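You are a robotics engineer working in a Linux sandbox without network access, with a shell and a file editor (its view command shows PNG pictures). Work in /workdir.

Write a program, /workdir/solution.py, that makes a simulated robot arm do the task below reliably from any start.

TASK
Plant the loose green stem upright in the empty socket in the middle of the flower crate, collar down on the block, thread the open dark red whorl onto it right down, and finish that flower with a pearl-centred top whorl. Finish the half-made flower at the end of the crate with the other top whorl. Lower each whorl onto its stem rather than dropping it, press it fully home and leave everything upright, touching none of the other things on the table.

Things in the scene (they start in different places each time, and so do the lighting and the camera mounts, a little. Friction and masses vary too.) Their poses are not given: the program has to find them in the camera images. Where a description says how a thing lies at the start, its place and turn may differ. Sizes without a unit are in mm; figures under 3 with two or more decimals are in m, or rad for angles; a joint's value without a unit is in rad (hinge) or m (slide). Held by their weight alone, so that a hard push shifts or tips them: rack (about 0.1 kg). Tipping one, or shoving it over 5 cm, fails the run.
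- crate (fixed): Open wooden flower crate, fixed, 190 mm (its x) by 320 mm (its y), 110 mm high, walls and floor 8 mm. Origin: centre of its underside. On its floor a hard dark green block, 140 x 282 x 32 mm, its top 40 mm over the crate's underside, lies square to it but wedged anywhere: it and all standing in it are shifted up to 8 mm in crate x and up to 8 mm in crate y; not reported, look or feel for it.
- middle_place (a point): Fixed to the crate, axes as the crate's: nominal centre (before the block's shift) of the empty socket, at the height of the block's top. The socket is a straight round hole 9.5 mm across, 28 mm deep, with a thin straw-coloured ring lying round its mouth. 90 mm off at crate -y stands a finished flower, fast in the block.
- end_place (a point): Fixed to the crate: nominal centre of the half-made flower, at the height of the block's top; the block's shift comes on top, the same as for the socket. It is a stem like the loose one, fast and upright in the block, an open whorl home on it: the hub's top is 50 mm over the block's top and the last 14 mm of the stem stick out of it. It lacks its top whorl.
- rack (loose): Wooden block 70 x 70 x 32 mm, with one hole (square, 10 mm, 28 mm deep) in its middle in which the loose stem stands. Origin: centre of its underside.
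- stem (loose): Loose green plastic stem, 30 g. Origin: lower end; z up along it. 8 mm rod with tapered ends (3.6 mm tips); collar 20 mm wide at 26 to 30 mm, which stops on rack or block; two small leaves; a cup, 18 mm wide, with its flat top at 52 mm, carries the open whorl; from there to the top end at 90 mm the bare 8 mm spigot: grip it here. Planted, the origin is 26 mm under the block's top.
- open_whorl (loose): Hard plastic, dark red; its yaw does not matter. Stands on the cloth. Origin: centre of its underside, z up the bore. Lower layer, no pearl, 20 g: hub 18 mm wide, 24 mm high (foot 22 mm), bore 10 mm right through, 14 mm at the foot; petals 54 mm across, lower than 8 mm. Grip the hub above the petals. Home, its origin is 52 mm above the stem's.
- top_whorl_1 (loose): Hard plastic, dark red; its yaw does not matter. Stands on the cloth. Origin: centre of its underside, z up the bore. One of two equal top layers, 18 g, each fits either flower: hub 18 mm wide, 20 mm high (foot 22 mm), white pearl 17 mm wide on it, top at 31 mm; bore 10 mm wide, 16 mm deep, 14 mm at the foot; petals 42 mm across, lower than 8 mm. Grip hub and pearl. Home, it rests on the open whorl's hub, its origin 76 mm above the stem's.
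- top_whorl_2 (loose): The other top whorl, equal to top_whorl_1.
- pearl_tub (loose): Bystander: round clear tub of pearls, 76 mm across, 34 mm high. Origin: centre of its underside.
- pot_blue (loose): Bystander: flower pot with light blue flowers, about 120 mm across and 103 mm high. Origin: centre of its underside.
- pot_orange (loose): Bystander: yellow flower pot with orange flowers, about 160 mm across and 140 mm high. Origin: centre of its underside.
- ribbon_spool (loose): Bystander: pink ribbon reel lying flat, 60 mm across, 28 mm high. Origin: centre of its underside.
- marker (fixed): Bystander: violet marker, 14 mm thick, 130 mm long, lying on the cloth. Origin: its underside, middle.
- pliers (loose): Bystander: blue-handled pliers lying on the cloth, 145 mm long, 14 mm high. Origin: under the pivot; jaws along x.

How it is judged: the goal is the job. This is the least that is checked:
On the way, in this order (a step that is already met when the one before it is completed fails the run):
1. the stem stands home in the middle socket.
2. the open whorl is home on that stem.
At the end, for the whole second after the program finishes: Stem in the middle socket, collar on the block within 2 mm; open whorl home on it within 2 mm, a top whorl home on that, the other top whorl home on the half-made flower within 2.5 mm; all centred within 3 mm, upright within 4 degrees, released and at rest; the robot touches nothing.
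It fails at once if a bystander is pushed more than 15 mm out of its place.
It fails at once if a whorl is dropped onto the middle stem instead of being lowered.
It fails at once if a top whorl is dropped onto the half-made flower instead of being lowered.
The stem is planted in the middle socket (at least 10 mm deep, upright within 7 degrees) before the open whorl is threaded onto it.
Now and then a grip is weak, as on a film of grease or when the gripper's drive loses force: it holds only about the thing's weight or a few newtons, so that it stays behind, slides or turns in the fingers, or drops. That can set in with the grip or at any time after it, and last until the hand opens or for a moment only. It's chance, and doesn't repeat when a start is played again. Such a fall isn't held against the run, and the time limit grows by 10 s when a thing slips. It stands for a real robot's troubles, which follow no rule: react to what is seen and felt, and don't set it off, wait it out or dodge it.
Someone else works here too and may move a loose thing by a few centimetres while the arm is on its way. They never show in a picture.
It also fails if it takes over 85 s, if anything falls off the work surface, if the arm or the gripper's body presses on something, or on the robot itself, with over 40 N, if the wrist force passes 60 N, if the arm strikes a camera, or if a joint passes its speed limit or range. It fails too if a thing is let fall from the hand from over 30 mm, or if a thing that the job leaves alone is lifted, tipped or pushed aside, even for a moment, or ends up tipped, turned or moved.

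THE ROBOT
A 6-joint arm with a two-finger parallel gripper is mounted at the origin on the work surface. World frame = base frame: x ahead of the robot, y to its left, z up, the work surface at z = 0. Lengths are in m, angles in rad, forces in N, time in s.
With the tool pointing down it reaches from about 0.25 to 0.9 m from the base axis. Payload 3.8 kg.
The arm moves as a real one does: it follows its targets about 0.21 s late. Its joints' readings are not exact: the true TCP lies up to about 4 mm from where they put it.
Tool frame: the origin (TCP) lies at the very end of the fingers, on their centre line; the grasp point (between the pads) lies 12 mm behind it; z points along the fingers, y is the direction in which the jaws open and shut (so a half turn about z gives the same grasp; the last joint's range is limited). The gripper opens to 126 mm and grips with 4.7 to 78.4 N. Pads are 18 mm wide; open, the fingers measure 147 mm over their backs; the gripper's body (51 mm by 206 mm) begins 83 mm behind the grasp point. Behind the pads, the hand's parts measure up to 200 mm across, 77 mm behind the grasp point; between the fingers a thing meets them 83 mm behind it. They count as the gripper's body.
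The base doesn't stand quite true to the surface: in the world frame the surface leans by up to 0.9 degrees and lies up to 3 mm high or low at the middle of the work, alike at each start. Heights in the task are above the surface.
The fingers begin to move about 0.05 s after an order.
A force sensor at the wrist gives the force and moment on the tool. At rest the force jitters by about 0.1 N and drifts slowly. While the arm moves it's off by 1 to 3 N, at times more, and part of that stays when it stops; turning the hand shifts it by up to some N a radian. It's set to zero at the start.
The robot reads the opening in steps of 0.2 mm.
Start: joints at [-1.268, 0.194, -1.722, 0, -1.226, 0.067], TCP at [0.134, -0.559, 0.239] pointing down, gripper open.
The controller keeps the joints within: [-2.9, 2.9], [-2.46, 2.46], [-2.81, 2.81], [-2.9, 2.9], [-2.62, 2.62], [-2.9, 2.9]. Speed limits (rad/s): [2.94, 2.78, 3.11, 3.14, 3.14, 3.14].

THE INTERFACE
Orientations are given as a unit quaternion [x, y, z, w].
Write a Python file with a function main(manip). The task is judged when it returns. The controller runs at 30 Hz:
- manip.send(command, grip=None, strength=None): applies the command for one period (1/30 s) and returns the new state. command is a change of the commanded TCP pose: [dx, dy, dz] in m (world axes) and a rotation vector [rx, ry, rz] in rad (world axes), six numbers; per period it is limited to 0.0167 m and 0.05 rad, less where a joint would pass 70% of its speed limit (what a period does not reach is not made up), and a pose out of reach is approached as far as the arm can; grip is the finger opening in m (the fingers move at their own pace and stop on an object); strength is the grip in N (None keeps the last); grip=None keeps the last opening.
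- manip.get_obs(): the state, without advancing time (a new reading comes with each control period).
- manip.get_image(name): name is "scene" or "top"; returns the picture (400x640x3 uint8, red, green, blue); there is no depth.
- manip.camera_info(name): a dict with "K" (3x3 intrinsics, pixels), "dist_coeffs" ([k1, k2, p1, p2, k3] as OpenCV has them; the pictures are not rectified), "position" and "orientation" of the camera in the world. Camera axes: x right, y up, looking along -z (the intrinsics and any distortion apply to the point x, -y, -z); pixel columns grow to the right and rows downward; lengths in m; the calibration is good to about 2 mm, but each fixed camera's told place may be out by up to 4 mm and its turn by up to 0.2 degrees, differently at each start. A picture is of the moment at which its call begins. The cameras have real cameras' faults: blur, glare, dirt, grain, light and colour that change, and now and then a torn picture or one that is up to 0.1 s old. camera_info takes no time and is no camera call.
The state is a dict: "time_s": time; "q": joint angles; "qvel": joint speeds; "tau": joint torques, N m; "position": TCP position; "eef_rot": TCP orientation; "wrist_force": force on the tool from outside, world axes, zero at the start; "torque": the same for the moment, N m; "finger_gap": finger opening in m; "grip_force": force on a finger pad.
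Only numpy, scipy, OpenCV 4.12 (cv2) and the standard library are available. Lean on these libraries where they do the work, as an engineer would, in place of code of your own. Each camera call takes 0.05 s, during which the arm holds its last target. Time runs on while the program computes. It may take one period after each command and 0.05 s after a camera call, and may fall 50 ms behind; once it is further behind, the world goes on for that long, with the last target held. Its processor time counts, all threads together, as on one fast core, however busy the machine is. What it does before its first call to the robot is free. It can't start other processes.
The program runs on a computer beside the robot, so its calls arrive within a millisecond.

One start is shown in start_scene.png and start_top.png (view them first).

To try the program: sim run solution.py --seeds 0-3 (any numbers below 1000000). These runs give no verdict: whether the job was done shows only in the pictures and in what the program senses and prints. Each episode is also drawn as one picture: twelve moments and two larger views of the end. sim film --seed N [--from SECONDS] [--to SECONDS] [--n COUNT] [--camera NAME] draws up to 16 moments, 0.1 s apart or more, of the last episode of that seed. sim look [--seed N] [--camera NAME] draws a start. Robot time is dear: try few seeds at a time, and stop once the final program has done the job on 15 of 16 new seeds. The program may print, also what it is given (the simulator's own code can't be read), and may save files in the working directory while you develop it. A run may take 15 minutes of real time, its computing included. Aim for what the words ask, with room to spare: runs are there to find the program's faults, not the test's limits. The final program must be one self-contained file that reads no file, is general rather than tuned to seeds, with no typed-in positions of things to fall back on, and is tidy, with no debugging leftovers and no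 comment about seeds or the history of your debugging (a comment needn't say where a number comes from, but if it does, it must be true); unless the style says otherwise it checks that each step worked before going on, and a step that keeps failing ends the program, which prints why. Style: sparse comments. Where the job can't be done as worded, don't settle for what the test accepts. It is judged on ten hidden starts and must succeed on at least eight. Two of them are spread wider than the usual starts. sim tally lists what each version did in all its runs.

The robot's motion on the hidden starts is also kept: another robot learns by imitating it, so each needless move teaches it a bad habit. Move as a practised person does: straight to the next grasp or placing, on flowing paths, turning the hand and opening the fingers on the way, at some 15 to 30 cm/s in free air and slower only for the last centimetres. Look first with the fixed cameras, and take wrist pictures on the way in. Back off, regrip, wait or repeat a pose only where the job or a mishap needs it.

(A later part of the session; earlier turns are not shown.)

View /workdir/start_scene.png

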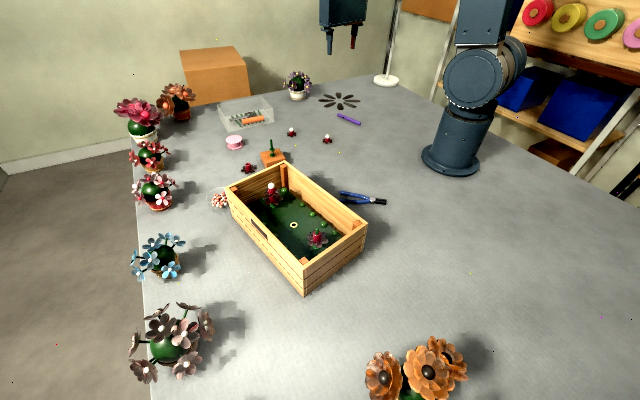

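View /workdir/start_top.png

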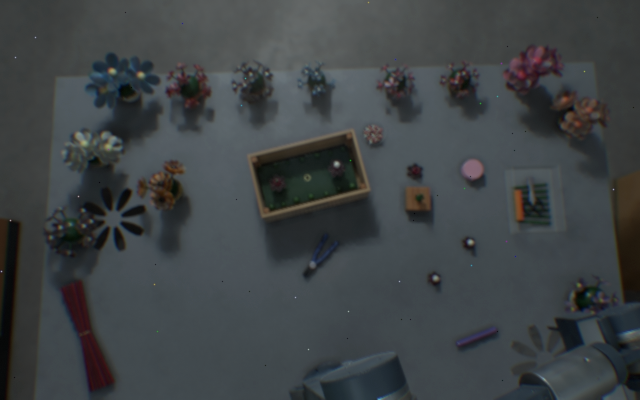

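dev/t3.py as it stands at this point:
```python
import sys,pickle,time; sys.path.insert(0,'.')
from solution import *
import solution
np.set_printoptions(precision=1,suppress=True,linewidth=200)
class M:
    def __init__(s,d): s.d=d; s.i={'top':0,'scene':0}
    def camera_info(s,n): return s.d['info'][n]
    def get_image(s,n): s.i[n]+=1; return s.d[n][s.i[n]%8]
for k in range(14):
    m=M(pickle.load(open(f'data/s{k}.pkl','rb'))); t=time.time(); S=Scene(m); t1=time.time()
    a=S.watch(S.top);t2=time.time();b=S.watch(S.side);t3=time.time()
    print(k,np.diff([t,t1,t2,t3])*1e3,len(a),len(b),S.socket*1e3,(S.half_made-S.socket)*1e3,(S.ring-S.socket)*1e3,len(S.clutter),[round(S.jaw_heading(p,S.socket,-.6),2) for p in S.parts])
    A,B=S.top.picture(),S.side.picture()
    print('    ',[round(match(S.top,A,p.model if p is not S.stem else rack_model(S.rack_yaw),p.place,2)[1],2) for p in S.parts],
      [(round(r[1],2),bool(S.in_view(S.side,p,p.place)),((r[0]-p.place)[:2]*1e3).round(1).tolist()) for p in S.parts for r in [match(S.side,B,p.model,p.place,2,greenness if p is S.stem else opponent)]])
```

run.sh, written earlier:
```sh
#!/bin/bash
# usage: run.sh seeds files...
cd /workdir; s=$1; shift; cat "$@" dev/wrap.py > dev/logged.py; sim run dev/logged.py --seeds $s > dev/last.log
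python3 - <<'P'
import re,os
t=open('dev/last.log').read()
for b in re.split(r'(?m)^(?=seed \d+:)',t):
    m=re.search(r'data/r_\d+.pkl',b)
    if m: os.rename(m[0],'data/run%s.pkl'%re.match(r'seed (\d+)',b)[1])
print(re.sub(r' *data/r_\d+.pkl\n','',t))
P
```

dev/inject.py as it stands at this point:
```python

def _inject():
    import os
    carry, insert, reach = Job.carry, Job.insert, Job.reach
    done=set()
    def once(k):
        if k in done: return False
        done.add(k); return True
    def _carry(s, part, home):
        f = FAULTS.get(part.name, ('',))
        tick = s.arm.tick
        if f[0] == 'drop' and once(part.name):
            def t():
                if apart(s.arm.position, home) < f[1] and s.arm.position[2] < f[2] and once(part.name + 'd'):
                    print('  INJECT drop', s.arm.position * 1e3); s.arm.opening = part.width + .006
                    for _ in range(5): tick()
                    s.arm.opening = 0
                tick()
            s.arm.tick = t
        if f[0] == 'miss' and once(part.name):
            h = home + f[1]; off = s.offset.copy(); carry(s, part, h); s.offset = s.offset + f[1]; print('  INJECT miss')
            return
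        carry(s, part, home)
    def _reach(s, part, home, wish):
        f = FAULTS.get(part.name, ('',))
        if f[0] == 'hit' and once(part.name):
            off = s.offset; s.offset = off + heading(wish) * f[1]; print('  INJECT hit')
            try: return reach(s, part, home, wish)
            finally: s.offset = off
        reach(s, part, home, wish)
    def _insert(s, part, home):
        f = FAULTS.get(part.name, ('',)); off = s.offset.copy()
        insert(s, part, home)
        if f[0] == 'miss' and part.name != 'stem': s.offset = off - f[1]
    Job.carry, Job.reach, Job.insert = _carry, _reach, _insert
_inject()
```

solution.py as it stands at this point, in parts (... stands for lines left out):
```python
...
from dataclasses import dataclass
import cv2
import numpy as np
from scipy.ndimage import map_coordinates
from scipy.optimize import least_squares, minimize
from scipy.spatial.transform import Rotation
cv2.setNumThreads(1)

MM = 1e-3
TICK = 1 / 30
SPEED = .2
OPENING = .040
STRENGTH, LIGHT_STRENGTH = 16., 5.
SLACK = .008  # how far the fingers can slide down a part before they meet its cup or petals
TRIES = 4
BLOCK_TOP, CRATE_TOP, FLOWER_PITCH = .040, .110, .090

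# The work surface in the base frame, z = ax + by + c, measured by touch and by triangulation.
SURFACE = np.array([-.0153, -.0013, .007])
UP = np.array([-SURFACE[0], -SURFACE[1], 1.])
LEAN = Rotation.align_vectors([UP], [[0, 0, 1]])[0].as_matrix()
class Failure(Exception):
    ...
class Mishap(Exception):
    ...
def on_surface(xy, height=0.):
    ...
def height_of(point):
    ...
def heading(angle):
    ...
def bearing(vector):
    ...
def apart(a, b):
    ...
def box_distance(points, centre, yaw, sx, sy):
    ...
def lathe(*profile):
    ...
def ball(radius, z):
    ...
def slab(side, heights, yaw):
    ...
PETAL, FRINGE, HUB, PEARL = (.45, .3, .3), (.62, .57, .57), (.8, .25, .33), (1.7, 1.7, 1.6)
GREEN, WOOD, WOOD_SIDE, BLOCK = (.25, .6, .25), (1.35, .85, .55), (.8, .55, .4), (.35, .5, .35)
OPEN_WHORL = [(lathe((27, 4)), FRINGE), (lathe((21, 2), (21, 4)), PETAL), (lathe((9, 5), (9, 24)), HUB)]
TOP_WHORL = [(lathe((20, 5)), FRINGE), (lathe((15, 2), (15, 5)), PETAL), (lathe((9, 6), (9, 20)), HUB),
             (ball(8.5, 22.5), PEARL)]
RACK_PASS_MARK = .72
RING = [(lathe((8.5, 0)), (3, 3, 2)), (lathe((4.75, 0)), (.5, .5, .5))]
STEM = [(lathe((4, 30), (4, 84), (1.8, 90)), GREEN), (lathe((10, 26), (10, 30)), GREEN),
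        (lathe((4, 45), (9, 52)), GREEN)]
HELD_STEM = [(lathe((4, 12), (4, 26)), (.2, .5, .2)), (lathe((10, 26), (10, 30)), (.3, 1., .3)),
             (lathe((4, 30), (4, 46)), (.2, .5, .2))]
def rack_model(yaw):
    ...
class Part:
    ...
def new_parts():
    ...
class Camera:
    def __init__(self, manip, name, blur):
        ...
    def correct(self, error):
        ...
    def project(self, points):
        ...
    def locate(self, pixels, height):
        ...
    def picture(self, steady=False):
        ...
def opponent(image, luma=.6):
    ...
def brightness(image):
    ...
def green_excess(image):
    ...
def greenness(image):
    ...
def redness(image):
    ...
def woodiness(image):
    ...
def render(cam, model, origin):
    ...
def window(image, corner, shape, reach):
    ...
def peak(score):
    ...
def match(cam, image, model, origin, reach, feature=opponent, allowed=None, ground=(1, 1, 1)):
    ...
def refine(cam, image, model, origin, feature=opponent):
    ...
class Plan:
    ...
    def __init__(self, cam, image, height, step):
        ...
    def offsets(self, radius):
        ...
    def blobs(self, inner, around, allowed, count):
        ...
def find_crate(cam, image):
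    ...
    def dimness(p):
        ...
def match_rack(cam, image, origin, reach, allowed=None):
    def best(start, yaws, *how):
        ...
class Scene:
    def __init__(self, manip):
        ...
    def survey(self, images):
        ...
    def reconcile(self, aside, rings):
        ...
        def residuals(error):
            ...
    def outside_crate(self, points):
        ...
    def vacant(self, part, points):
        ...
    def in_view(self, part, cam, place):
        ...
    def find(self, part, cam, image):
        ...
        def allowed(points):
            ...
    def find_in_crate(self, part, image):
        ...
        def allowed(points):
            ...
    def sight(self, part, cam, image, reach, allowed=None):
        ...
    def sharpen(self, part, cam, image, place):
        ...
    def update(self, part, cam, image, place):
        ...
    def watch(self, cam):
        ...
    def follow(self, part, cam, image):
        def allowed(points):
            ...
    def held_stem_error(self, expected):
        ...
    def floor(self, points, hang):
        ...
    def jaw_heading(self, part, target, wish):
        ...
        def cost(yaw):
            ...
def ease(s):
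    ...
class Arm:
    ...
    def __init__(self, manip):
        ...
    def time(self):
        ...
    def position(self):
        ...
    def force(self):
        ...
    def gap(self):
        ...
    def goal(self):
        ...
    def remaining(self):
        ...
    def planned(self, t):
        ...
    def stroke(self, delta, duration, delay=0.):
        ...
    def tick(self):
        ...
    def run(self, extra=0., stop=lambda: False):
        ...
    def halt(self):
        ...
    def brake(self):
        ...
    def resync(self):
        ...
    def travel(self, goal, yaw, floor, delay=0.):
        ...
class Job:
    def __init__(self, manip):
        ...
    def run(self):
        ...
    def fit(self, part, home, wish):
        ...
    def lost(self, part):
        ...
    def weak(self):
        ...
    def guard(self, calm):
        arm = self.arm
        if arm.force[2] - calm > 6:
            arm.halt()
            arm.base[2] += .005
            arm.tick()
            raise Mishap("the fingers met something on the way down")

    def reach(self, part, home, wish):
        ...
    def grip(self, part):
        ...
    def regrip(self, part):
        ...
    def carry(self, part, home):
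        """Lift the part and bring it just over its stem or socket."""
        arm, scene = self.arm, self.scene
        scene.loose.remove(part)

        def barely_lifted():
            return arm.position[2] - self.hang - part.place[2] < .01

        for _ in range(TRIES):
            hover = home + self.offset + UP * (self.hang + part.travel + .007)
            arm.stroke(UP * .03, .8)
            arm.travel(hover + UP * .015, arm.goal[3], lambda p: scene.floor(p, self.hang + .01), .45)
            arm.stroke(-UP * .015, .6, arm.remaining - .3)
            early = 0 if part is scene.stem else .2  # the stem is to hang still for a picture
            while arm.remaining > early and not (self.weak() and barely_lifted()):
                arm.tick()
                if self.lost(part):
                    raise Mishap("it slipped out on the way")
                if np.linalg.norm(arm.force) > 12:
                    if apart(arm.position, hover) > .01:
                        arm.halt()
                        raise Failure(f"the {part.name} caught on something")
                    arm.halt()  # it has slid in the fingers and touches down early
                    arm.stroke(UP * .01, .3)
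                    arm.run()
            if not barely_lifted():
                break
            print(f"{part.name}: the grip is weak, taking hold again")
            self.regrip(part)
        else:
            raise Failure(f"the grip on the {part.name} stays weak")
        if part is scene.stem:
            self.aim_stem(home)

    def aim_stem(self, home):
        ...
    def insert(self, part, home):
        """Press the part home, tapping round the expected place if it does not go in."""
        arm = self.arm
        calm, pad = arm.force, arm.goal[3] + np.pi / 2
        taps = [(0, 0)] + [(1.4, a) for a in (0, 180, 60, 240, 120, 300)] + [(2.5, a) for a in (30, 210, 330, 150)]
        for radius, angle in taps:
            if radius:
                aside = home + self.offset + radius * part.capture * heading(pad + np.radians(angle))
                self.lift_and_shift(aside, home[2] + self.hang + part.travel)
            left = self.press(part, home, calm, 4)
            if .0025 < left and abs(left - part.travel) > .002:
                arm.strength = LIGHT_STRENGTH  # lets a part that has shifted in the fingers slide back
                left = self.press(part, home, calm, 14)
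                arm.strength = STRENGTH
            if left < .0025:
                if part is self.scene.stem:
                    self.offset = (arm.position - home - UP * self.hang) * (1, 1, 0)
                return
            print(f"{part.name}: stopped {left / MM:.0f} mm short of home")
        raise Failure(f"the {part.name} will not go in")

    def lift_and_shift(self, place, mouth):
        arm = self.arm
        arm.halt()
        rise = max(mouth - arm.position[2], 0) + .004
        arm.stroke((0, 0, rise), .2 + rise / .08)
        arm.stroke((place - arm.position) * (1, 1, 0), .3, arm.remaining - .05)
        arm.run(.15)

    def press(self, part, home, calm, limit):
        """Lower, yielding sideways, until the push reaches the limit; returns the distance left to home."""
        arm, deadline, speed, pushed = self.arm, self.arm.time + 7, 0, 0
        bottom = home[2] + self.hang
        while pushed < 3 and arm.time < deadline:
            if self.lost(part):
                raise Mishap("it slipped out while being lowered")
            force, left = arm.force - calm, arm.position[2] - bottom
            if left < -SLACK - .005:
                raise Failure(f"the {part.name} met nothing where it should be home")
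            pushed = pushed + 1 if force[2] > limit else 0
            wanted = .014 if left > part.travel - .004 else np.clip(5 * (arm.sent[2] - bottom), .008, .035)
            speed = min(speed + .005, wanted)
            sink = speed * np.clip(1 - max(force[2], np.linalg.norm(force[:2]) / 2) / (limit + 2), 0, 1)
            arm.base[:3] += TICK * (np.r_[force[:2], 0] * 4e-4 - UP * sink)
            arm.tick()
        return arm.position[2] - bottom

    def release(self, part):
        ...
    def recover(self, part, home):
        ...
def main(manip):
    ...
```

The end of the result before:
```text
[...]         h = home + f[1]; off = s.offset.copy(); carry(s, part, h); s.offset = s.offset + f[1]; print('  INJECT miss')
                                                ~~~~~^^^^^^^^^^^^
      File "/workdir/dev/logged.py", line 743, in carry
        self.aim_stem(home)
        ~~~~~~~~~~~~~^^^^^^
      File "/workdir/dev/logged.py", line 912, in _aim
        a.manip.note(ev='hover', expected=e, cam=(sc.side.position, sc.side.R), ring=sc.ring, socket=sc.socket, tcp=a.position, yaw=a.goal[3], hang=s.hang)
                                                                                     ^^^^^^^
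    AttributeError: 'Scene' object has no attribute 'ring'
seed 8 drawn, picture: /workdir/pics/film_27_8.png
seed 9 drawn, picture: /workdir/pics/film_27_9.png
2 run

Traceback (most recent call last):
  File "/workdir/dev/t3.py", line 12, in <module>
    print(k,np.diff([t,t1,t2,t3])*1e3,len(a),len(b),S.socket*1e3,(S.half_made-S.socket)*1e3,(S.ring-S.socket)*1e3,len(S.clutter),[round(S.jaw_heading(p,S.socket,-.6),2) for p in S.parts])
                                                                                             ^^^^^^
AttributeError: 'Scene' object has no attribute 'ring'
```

```bash
cd /workdir; sed -i 's/sc\.ring/sc.side_ring/' dev/wrap.py; sed -i 's/S\.ring/S.side_ring/' dev/t3.py; python3 dev/t3.py | grep -v '^  ' | cut -c1-90 && dev/run.sh 8-9 solution.py dev/f1.py dev/inject.py
```

```text
0 [268.    8.7   5.1] 4 4 [624.5 104.3  37.3] [-13.   89.1   0.1] [-0.  -0.3  0. ] 2318 [n
seed 8: ran (62.52 s, 0.27 s of it while the program computed)
  peaks (forces smoothed over 0.04 s; joint_speed as a share of its limit): {'wrist_N': 48.49, 'joint_speed': 0.36}; upsets: ['open_whorl was moved 16 mm at 20.4 s']
  printed:
      aim offset [-1.8 -1.1]
      INJECT miss
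    stem: stopped 15 mm short of home
    stem: stopped 14 mm short of home
      stem home t=17.4 (8.9 s) hang 61.4 yaw -0.58 [ -2.7  -1.1 -10.1] lat 4.1 fz 49.5 gap 7.4
    the open whorl has moved 16 mm
      INJECT drop [ 520.4 -228.3  159.2]
    open whorl: it slipped out on the way
      open whorl home t=37.1 (2.8 s) hang 11.0 yaw -0.23 [-3.1 -0.9 -0.8] lat 1.1 fz 11.5 gap 17.3
      INJECT hit
    first top whorl: the fingers met something on the way down
      first top whorl home t=47.9 (2.0 s) hang 10.9 yaw -0.23 [-2.3 -0.2 -1. ] lat 1.9 fz 9.5 gap 17.0
      INJECT miss
      second top whorl home t=59.8 (3.3 s) hang 11.0 yaw -0.25 [-5.1 -5.1 -7.6] lat 10.9 fz 21.6 gap 18.3
    done: both flowers are finished
seed 9: ran (60.66 s, 0.24 s of it while the program computed)
  peaks (forces smoothed over 0.04 s; joint_speed as a share of its limit): {'wrist_N': 48.47, 'joint_speed': 0.31}; upsets: ['open_whorl was moved 22 mm at 17.0 s']
  printed:
      aim offset [-0.2  0. ]
      INJECT miss
    stem: stopped 25 mm short of home
    stem: stopped 25 mm short of home
      stem home t=14.2 (5.3 s) hang 61.3 yaw -0.41 [ 0.1 -1.1 -0.6] lat 2.3 fz 17.7 gap 7.3
    the open whorl has moved 19 mm
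      INJECT drop [ 575.6 -148.8  160. ]
    open whorl: it slipped out on the way
      open whorl home t=33.8 (2.8 s) hang 11.1 yaw -0.41 [-1.  -1.1 -0.8] lat 2.1 fz 9.7 gap 17.0
      INJECT hit
    first top whorl: the fingers met something on the way down
      first top whorl home t=44.7 (2.1 s) hang 11.0 yaw -0.41 [ 0.1 -1.  -1. ] lat 1.6 fz 7.6 gap 17.2
      INJECT miss
      second top whorl home t=57.9 (3.5 s) hang 10.9 yaw -0.41 [-3.1 -5.2 -7.5] lat 10.0 fz 18.0 gap 17.7
    done: both flowers are finished
seed 8 drawn, picture: /workdir/pics/film_29_8.png
seed 9 drawn, picture: /workdir/pics/film_29_9.png
2 run

Traceback (most recent call last):
  File "/workdir/dev/t3.py", line 15, in <module>
    [(round(r[1],2),bool(S.in_view(S.side,p,p.place)),((r[0]-p.place)[:2]*1e3).round(1).tolist()) for p in S.parts for r in [match(S.side,B,p.model,p.place,2,greenness if p is S.stem else opponent)]])
                         ~~~~~~~~~^^^^^^^^^^^^^^^^^^
  File "/workdir/solution.py", line 380, in in_view
    ray = cam.position - point
          ^^^^^^^^^^^^
AttributeError: 'Part' object has no attribute 'position'
```

```bash
cd /workdir; cat > dev/tr.py <<'E'
import sys,pickle,numpy as np
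np.set_printoptions(precision=1,suppress=True,linewidth=200)
k,a,b,st=sys.argv[1],float(sys.argv[2]),float(sys.argv[3]),int(sys.argv[4])
for c,g,o in pickle.load(open(f'/workdir/data/run{k}.pkl','rb'))['obs'][::st]:
    if a<o['time_s']<b: print('%.2f'%o['time_s'],o['position']*1e3,o['wrist_force'],'%.1f %.1f'%(o['finger_gap']*1e3,o['grip_force']))
E
python3 dev/tr.py 8 8.4 13.5 3; echo; python3 dev/tr.py 8 56.5 60.3 3;  sim film --seed 8 --from 57 --to 62.5 --n 6 --camera scene
```

View /workdir/pics/film_29_8.png

```text
8.46 [576.3  67.8 106.6] [ 0.   0.6 -0.4] 7.4 15.8
8.56 [576.2  67.8 106.5] [-0.4  0.5 -0.2] 7.4 15.8
8.66 [575.9  67.7 105.9] [-0.2  0.8 -0.1] 7.4 15.8
8.76 [574.5  67.5 104.3] [-0.1  1.6 -0.2] 7.4 15.8
8.86 [572.8  67.2 102.5] [-0.   1.2 -0.1] 7.4 15.8
8.96 [572.5  67.1 101.7] [ 0.4  0.8 -0.3] 7.4 15.8
9.06 [572.9  67.2 101.3] [ 0.4  0.9 -0.4] 7.4 15.8
9.16 [573.1  67.2 100.6] [ 0.3  0.5 -0.2] 7.4 15.8
9.26 [573.   67.2  98.9] [-0.3  1.4 -0.6] 7.4 15.8
9.36 [573.3  67.2  97.8] [-0.2  1.3 13.2] 7.4 15.8
9.46 [573.6  67.3  97.1] [-1.5  1.3  9.3] 7.6 5.0
9.56 [574.   67.3  96.7] [-0.5  1.3 10.8] 7.6 5.0
9.66 [574.1  67.4  96.5] [-0.6  1.  10.5] 7.6 5.0
9.76 [574.3  67.4  96.3] [-0.2  1.2 10.8] 7.6 5.0
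9.86 [574.5  67.5  96. ] [-0.2  1.  10.7] 7.6 5.0
9.96 [574.4  67.5  95.6] [ 0.2  1.2 10.8] 7.6 5.0
10.06 [574.1  67.4  94.9] [-0.4  1.1 10.5] 7.6 5.0
10.16 [574.1  67.4  94.5] [-0.5  0.9 10.6] 7.6 5.0
10.26 [574.1  67.4  93.9] [-0.1  0.7 10.9] 7.6 5.0
10.36 [574.1  67.4  93. ] [-0.   0.8 10.2] 7.6 5.0
10.46 [574.   67.4  91.9] [-0.3  0.7 10.3] 7.6 5.0
10.56 [574.   67.4  90.9] [-0.1  0.7 10.1] 7.6 5.0
10.66 [574.   67.4  89.8] [ 0.1  0.9 10.9] 7.6 5.0
10.76 [574.   67.3  88.7] [-0.2  0.5 15.2] 7.6 7.5
10.86 [574.4  67.4  88.3] [-0.9  0.5 22.2] 7.6 10.8
10.96 [574.5  67.5  88. ] [-1.1  0.6 25.2] 7.4 18.8
11.06 [574.5  67.4  88. ] [-1.1  0.6 23.5] 7.4 18.5
11.16 [574.   67.4  88.1] [ 0.9  0.9 18.7] 7.4 17.6
11.26 [571.8  67.   88.9] [ 0.   1.  -0.6] 7.4 16.3
11.36 [569.7  66.6  91.9] [-0.2 -0.5 -1.5] 7.4 16.3
11.46 [571.9  67.   97.1] [ 0.1  0.6 -0.6] 7.4 16.3
11.56 [574.2  67.5 100.7] [ 0.7  0.3 -0.3] 7.4 16.3
11.66 [574.9  68.5 102. ] [ 0.3  0.3 -0.6] 7.4 16.3
11.76 [574.9  69.3 102.4] [-0.   0.7 -0.3] 7.4 16.3
11.86 [574.9  69.7 102.6] [ 0.1  0.2 -0.3] 7.4 16.3
11.96 [574.9  69.8 102.6] [ 0.   0.4 -0.4] 7.4 16.3
12.06 [574.9  69.9 102.6] [-0.   0.2 -0.9] 7.4 16.3
12.16 [574.8  69.9 102.6] [-0.7  0.2 -0.4] 7.4 16.3
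12.26 [575.9  70.1 102.6] [-0.1  0.3  0.5] 7.4 16.3
12.36 [577.2  70.3 102. ] [0.2 0.5 0.2] 7.4 16.3
12.46 [577.7  70.4 100. ] [0.3 0.6 0.1] 7.4 16.3
12.56 [577.5  70.4  97.6] [ 0.1  0.9 -0.5] 7.4 16.3
12.66 [576.3  70.2  94.9] [-0.5  0.7 -0. ] 7.4 16.3
12.76 [575.5  70.   92.8] [ 0.4  0.8 -0.3] 7.4 16.3
12.86 [575.3  70.   91. ] [ 0.3  0.2 -0.2] 7.4 16.3
12.96 [575.6  70.   88.9] [-0.3  0.9 15. ] 7.4 18.6
13.06 [576.4  70.2  88. ] [-3.7  1.1 41.4] 7.4 23.7
13.16 [577.7  70.4  87.3] [-2.   2.1 48. ] 7.6 25.5
13.26 [578.2  70.5  87.2] [-1.1  1.2 46.1] 7.4 32.2
13.36 [578.5  70.6  87.3] [-1.4  0.5 33.7] 7.4 29.5
13.46 [578.1  70.5  87.7] [ 2.1  0.  16.8] 7.4 25.8

56.56 [554.6 147.4 131.1] [-0.6  0.2 -0.4] 17.0 16.0
56.66 [553.4 147.  125.4] [0.4 0.5 0.2] 17.0 16.0
56.76 [553.2 147.1 121.7] [ 0.3  0.5 -0.1] 17.0 16.0
56.86 [553.2 147.2 119.2] [ 0.7 -0.1 -0.6] 17.0 16.0
56.96 [553.2 147.2 117.4] [ 0.2  0.3 -0.5] 17.0 16.0
57.06 [553.1 147.2 115.9] [-0.  -0.1 -0.4] 17.0 16.0
57.16 [553.1 147.2 114.5] [ 0.5 -0.2 -0. ] 17.0 16.0
57.26 [553.  147.2 113.2] [ 0.3  0.4 -0.4] 17.0 16.0
57.36 [553.  147.1 111.9] [-0.6 -1.   5.2] 17.0 16.0
57.46 [553.3 147.3 111.2] [-1.2 -1.6 10.1] 17.0 16.0
57.56 [553.8 147.4 110. ] [2.2 0.1 0.5] 17.5 5.0
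57.66 [553.6 147.3 109.1] [ 2.5 -0.3  2.8] 17.5 5.0
57.76 [553.7 147.4 108.4] [ 3.2 -0.4  4.1] 17.5 5.0
57.86 [553.8 147.4 107.1] [ 4.3 -0.6  2.4] 17.5 5.1
57.96 [553.5 147.6 105. ] [ 3.7 -1.2  7.2] 17.7 5.2
58.06 [553.3 147.5 103.4] [ 3.9 -5.5 10.8] 18.0 5.5
58.16 [553.9 147.7 102.1] [ 6.7 -0.  -0.4] 18.0 5.0
58.26 [554.4 147.9 101.1] [ 8.3 -0.1  1.7] 18.1 5.2
58.36 [554.6 148.  100.6] [ 7.8 -0.4  3. ] 18.0 5.2
58.46 [554.7 148.  100. ] [7.7 0.1 3.8] 18.0 5.2
58.56 [554.8 148.   99.3] [7.6 0.8 3.9] 18.0 5.2
58.66 [555.  148.1  98.6] [8.1 1.  5.3] 18.0 5.2
58.76 [555.2 148.1  98. ] [ 9.3 -0.2  5.7] 17.8 5.2
58.86 [555.3 148.2  97.2] [ 9.8 -0.9  5.8] 17.8 5.1
58.96 [555.4 148.2  96.5] [10.3 -1.3  6.3] 18.0 5.1
59.06 [555.4 148.2  95.7] [10.5 -1.1  5.8] 18.1 5.0
59.16 [555.4 148.2  95. ] [10.5 -1.1  7.3] 18.1 5.0
59.26 [555.4 148.2  94.3] [10.5 -1.4  8.7] 18.3 5.0
59.36 [555.4 148.1  93.5] [10.4 -1.9  9.3] 18.5 5.0
59.46 [555.3 148.1  92.8] [10.5 -2.   9.1] 18.5 5.0
59.56 [555.3 148.1  92.2] [10.4 -2.  11.5] 18.5 6.1
59.66 [555.3 148.1  91.8] [ 5.4 -3.2 16.1] 18.5 7.7
59.76 [555.5 148.2  91.7] [ 0.6 -4.  22.7] 18.3 10.9
59.86 [555.7 148.4  91.6] [-4.3  2.  21. ] 22.3 10.0
59.96 [555.1 148.6  91.1] [-0.6  1.   1.8] 37.0 0.6
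60.06 [554.2 148.3  90.5] [-2.1  1.6  3.3] 39.6 1.5
60.16 [554.1 148.2  90.5] [-1.6  0.9  2.7] 39.9 1.1
60.26 [553.2 147.9  91.6] [ 0.6  0.5 -0.2] 39.9 0.0
picture: /workdir/pics/part_0_8.png
```

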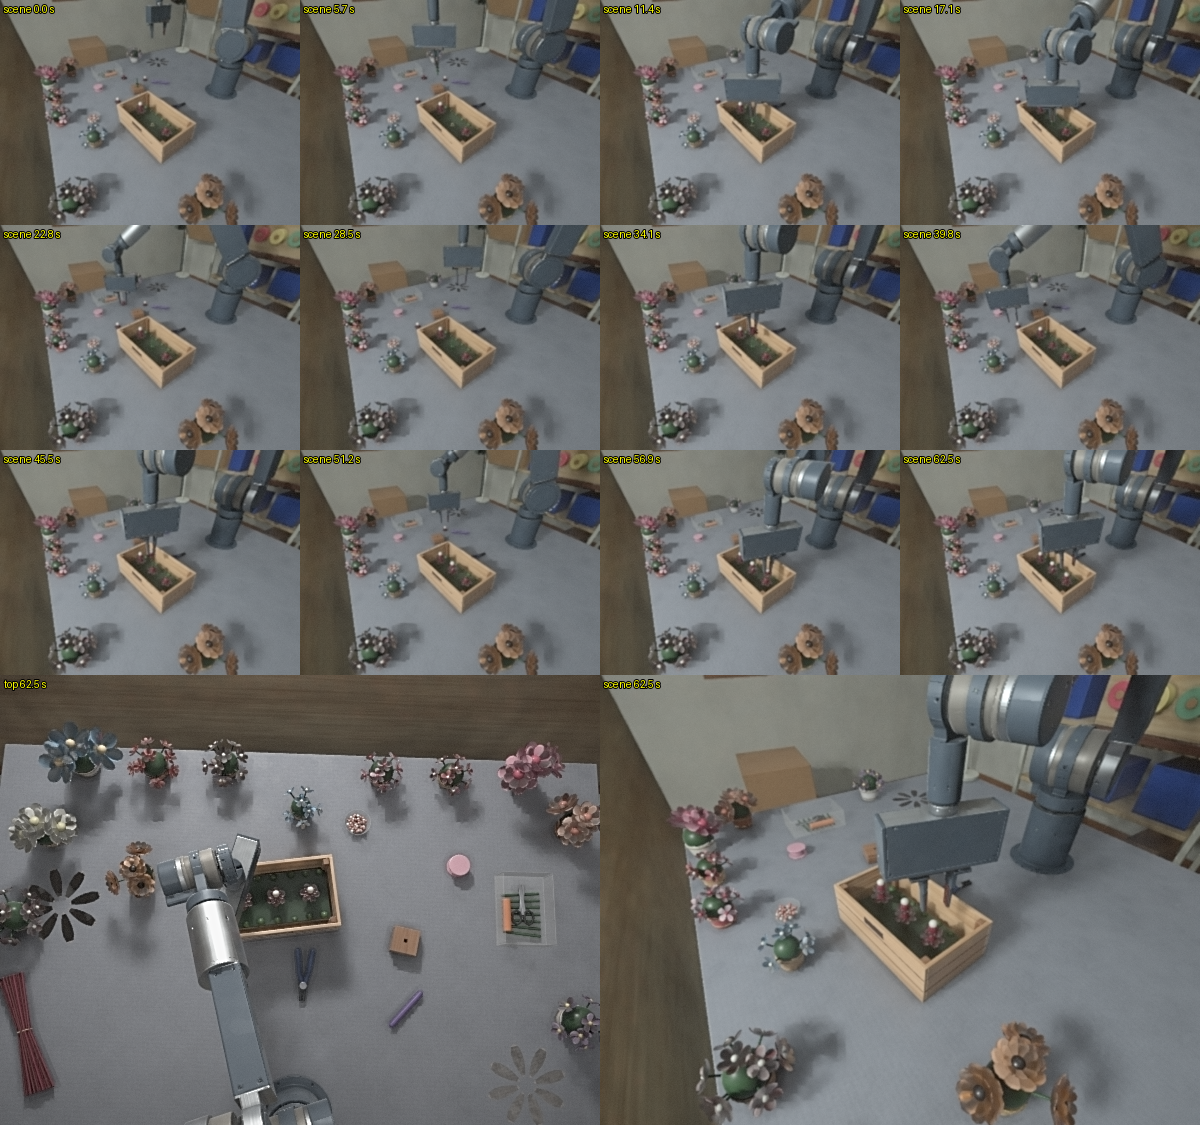

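```bash
cd /workdir; python3 - <<'E'
s=open('solution.py').read()
def rep(a,b):
    global s
    assert s.count(a)==1,a
    s=s.replace(a,b)
rep("SLACK = .008 ","SLACK = .010 ")
rep("""        if arm.force[2] - calm > 6:
            arm.halt()
            arm.base[2] += .005""","""        if arm.force[2] - calm > 5:
            arm.halt()
            arm.base[2] += .012""")
rep("part.travel + .007)","part.travel + .009)")
rep("""        calm, pad = arm.force, arm.goal[3] + np.pi / 2
""","""        calm, pad, mouth = arm.force, arm.goal[3] + np.pi / 2, part.travel
""")
rep("""            left = self.press(part, home, calm, 4)
            if .0025 < left and abs(left - part.travel) > .002:
                arm.strength = LIGHT_STRENGTH  # lets a part that has shifted in the fingers slide back
                left = self.press(part, home, calm, 14)
""","""            left = self.press(part, home, calm, mouth, 4)
            if left > .0025 and not -.004 < left - mouth < .0015:
                arm.strength = LIGHT_STRENGTH  # lets a part that has shifted in the fingers slide back
                left = self.press(part, home, calm, mouth, 14)
""")
rep("""short of home")
""","""short of home")
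            mouth = min(mouth, left + .002)
""")
rep("def press(self, part, home, calm, limit):","def press(self, part, home, calm, mouth, limit):")
rep("wanted = .014 if left > part.travel - .004 else","wanted = .014 if left > mouth - .005 else")
rep("rise = max(mouth - arm.position[2], 0) + .004","rise = max(mouth - arm.position[2], 0) + .006")
rep("""        arm.stroke((place - arm.position) * (1, 1, 0), .3, arm.remaining - .05)
        arm.run(.15)""","""        arm.stroke((place - arm.position) * (1, 1, 0), .3, arm.remaining - .1)
        arm.run()""")
rep("left < -SLACK - .005","left < -SLACK - .004")
open('solution.py','w').write(s)
s=open('dev/inject.py').read()
s=s.replace("        if f[0] == 'miss' and once","""        if f[0] == 'weak' and once(part.name):
            t0 = s.arm.time
            def t():
                if s.arm.time > t0 + f[1] and once(part.name + 'w'): s.arm.strength = 4.7; print('  INJECT weak')
                if s.arm.opening > 0: s.arm.strength = STRENGTH
                tick()
            s.arm.tick = t
        if f[0] == 'miss' and once""")
open('dev/inject.py','w').write(s)
E
sed -i 's/S.in_view(S.side,p,p.place)/S.in_view(p,S.side,p.place)/' dev/t3.py; python3 dev/t3.py | grep -v '^  ' | cut -c1-90
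cat > dev/f2.py <<'E'

FAULTS={'stem':('drop',.005,.112),'open whorl':('weak',.35),'first top whorl':('drop',.004,.126),'second top whorl':('drop',.05,.3)}
E
dev/run.sh 10-11 solution.py dev/f2.py dev/inject.py
```

```text
0 [258.2   6.6   4.3] 4 4 [624.5 104.3  37.3] [-13.   89.1   0.1] [-0.  -0.3  0. ] 2318 [n
1 [213.9   6.8   8.4] 4 2 [518.8  50.5  39. ] [-20.1  87.7   0.2] [-0.1 -0.8  0. ] 2493 [n
2 [239.    6.3   4. ] 4 4 [488.5  48.8  39.5] [18.3 88.1 -0.4] [-0.6 -0.8  0. ] 2754 [np.f
3 [230.9   7.1   4.9] 4 4 [608.  175.1  37.5] [-3.9 89.9 -0.1] [-0.1 -0.   0. ] 2531 [np.f
4 [229.6   6.3   6.4] 4 3 [628.2  -1.4  37.4] [ 7.1 89.7 -0.2] [-0.4  0.3  0. ] 2658 [np.f
5 [244.9   6.6   4.6] 4 4 [628.3 146.5  37.2] [ 9.9 89.5 -0.3] [-0.4  0.2  0. ] 2086 [np.f
6 [232.2   6.2   4. ] 4 4 [596.4 214.2  37.6] [ 5.4 89.8 -0.2] [ 0.1 -0.  -0. ] 2663 [np.f
7 [235.4   6.5   5.7] 4 3 [620.9  85.6  37.4] [12.2 89.2 -0.3] [ 0.1  0.  -0. ] 2599 [np.f
8 [258.7   7.4   4.6] 4 4 [572.3  64.1  38.2] [-12.7  89.1   0.1] [-0.1 -0.1  0. ] 2546 [n
9 [273.7   7.8   4.4] 4 4 [664.7 137.   36.7] [-12.2  89.2   0.1] [-1.3 -0.1  0. ] 2089 [n
10 [273.2   7.7   5.2] 4 4 [616.8  97.4  37.4] [16.1 88.5 -0.4] [-0.4 -0.   0. ] 2531 [np.
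11 [269.6   6.    3.3] 4 4 [458.2 238.8  39.7] [20.9 87.5 -0.4] [ 0.1 -0.  -0. ] 1314 [np.
12 [257.5   7.6   5.3] 4 4 [656.5 163.   36.7] [14.1 88.9 -0.3] [-0.4 -0.1  0. ] 2317 [np.
13 [250.1   5.7   3.4] 4 4 [480.3 271.3  39.3] [10.7 89.4 -0.3] [-0.3 -0.1  0. ] 2108 [np.
seed 10: stopped at 45.95 s: the force at the wrist passed 60 N (45.95 s, 0.21 s of it while the program computed)
  peaks (forces smoothed over 0.04 s; joint_speed as a share of its limit): {'wrist_N': 60.39, 'joint_speed': 0.32}
  printed:
      INJECT drop [617.9  97.6 111.9]
      aim offset [-0.2  0.1]
    stem: it slipped out while being lowered
      stem home t=11.6 (0.3 s) hang 60.0 yaw -0.45 [-0.   0.6 -0.3] lat 0.2 fz 17.6 gap 7.3
      INJECT weak
    open whorl: the grip is weak, taking hold again
      open whorl home t=24.6 (3.1 s) hang 10.8 yaw -0.45 [-0.6  0.8 -1.1] lat 2.0 fz 11.6 gap 17.0
    first top whorl: the grip is weak, taking hold again
      INJECT drop [618.4  97.9 125.8]
    first top whorl: it slipped out while being lowered
      first top whorl home t=36.0 (0.4 s) hang 11.1 yaw -0.45 [ 0.4  0.8 -0.8] lat 0.5 fz 12.3 gap 17.0
      INJECT drop [627.  141.9 161.9]
    second top whorl: it slipped out on the way
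    second top whorl: the fingers closed to 2 mm
seed 11: ran (51.15 s, 0.23 s of it while the program computed)
  peaks (forces smoothed over 0.04 s; joint_speed as a share of its limit): {'wrist_N': 17.84, 'joint_speed': 0.38}
  printed:
      INJECT drop [459.4 239.  111.7]
      aim offset [-0.4  0.5]
    stem: it slipped out while being lowered
      stem home t=11.9 (0.4 s) hang 60.0 yaw -0.59 [ 0.3  0.8 -0.6] lat 0.4 fz 16.7 gap 7.9
      INJECT weak
    open whorl: the grip is weak, taking hold again
      open whorl home t=24.6 (3.0 s) hang 10.9 yaw -0.59 [ 1.   2.4 -0.9] lat 1.4 fz 9.0 gap 17.3
      INJECT drop [460.  239.8 125.1]
    first top whorl: it slipped out while being lowered
      first top whorl home t=36.5 (0.4 s) hang 10.9 yaw -0.59 [ 1.   1.8 -1. ] lat 0.5 fz 12.1 gap 17.2
      INJECT drop [482.5 276.6 161.2]
    second top whorl: it slipped out on the way
    stopped: the second top whorl is not seen standing upright anywhere
seed 10 drawn, picture: /workdir/pics/film_31_10.png
seed 11 drawn, picture: /workdir/pics/film_31_11.png
2 run
```

View /workdir/pics/film_31_10.png

View /workdir/pics/film_31_11.png

```bash
cd /workdir; python3 dev/tr.py 10 42.5 46 3
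```

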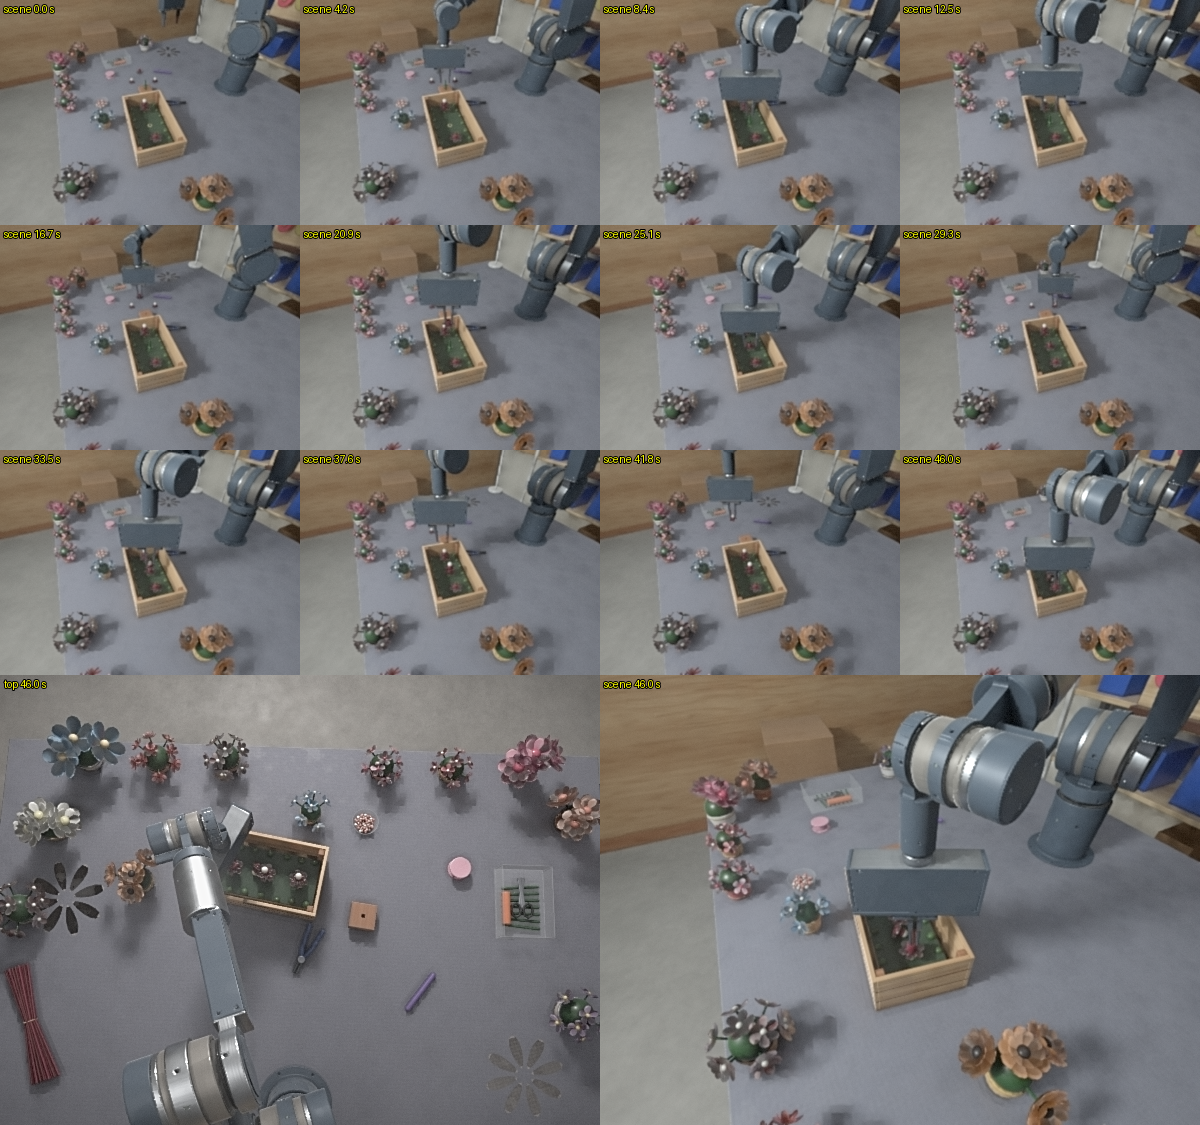

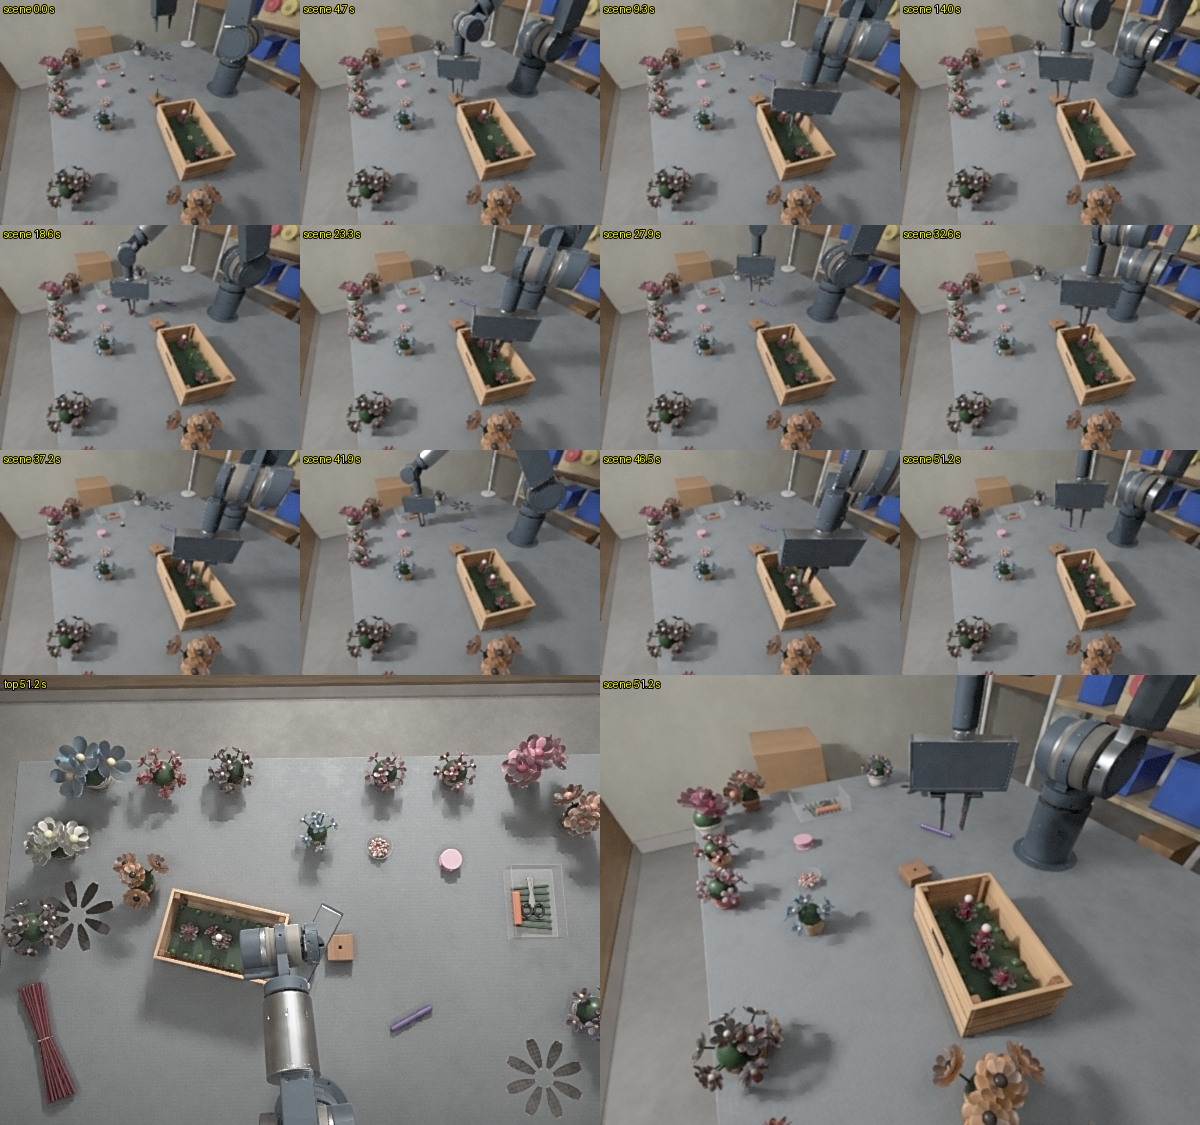

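```text
42.59 [602.9   1.3 164.1] [ 1.5 -1.5 -1.4] 17.2 16.0
42.69 [607.5  27.5 164.2] [-0.3 -0.1 -1.2] 17.2 16.0
42.79 [611.7  52.5 164.1] [-0.4 -0.1 -0.1] 17.2 16.0
42.89 [615.7  76.1 164.1] [-0.3 -0.  -1.1] 17.2 16.0
42.99 [619.5  98.  164.2] [-0.7  0.8  0.3] 17.2 16.0
43.09 [622.9 118.3 164. ] [-0.5  0.3 -0.9] 17.2 16.0
43.19 [626.1 136.4 162.5] [ 0.2  1.4 -0.9] 17.2 16.0
43.29 [628.6 151.7 160.7] [0.3 0.9 0.2] 18.0 0.0
43.39 [630.6 164.2 159.5] [-1.  -0.4  1. ] 23.3 0.0
43.49 [632.5 174.  158.4] [ 0.3  0.5 -0.1] 19.0 0.0
43.59 [632.5 180.5 155. ] [-0.6  0.4  1.1] 5.8 0.0
43.69 [632.8 184.2 148.7] [ 0.4 -0.4  0. ] 22.3 0.0
43.79 [635.6 186.9 142.2] [-0.4 -0.3  0.3] 37.5 0.0
43.89 [636.4 188.  136.5] [-0.3  0.4 -0.5] 39.6 0.0
43.99 [635.3 188.  132.9] [-0.2 -0.1 -0.6] 39.9 0.0
44.09 [634.9 188.  131.8] [-0.3 -0.2  0.3] 39.9 0.0
44.19 [634.9 188.2 131.6] [ 0.1 -0.4  0.3] 39.9 0.0
44.29 [634.9 188.2 131.4] [-0.4 -0.5  0.5] 39.9 0.0
44.39 [634.8 188.3 131.4] [-0.2 -0.   0.4] 39.9 0.0
44.49 [635.  188.3 131.3] [-0.6 -0.6  0.4] 39.9 0.0
44.59 [635.2 188.4 129.5] [0.3 0.1 0.5] 39.9 0.0
44.69 [634.7 188.2 126.2] [0.2 0.2 0.6] 39.9 0.0
44.79 [634.4 188.1 122.3] [0.8 0.  0.7] 39.9 0.0
44.89 [634.2 188.  117.9] [ 0.6 -0.4 -0.1] 39.9 0.0
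44.99 [634.  188.  113.2] [-0.  -0.1 -0.6] 39.9 0.0
45.09 [633.8 187.9 108.7] [ 0.5  0.4 -0.5] 39.9 0.0
45.19 [633.6 187.8 104.6] [-0.5 -0.2 -0.2] 39.9 0.0
45.29 [633.4 187.7 101.3] [ 0.  -0.   0.1] 39.9 0.0
45.39 [633.3 187.7  99.2] [-0.2 -0.6 -0.3] 39.9 0.0
45.49 [633.4 187.7  98.2] [ 0.1 -0.5  0.5] 39.9 0.0
45.59 [633.5 187.8  98.1] [ 0.1 -0.2  0.4] 39.9 0.0
45.69 [633.6 187.8  98. ] [ 0.1 -0.1  0.2] 29.4 0.0
45.79 [633.9 187.7  98. ] [12.  -9.6 -3.6] 8.6 8.5
45.89 [634.5 189.1  98.7] [-15.9  11.2  48.5] 1.0 23.8
```

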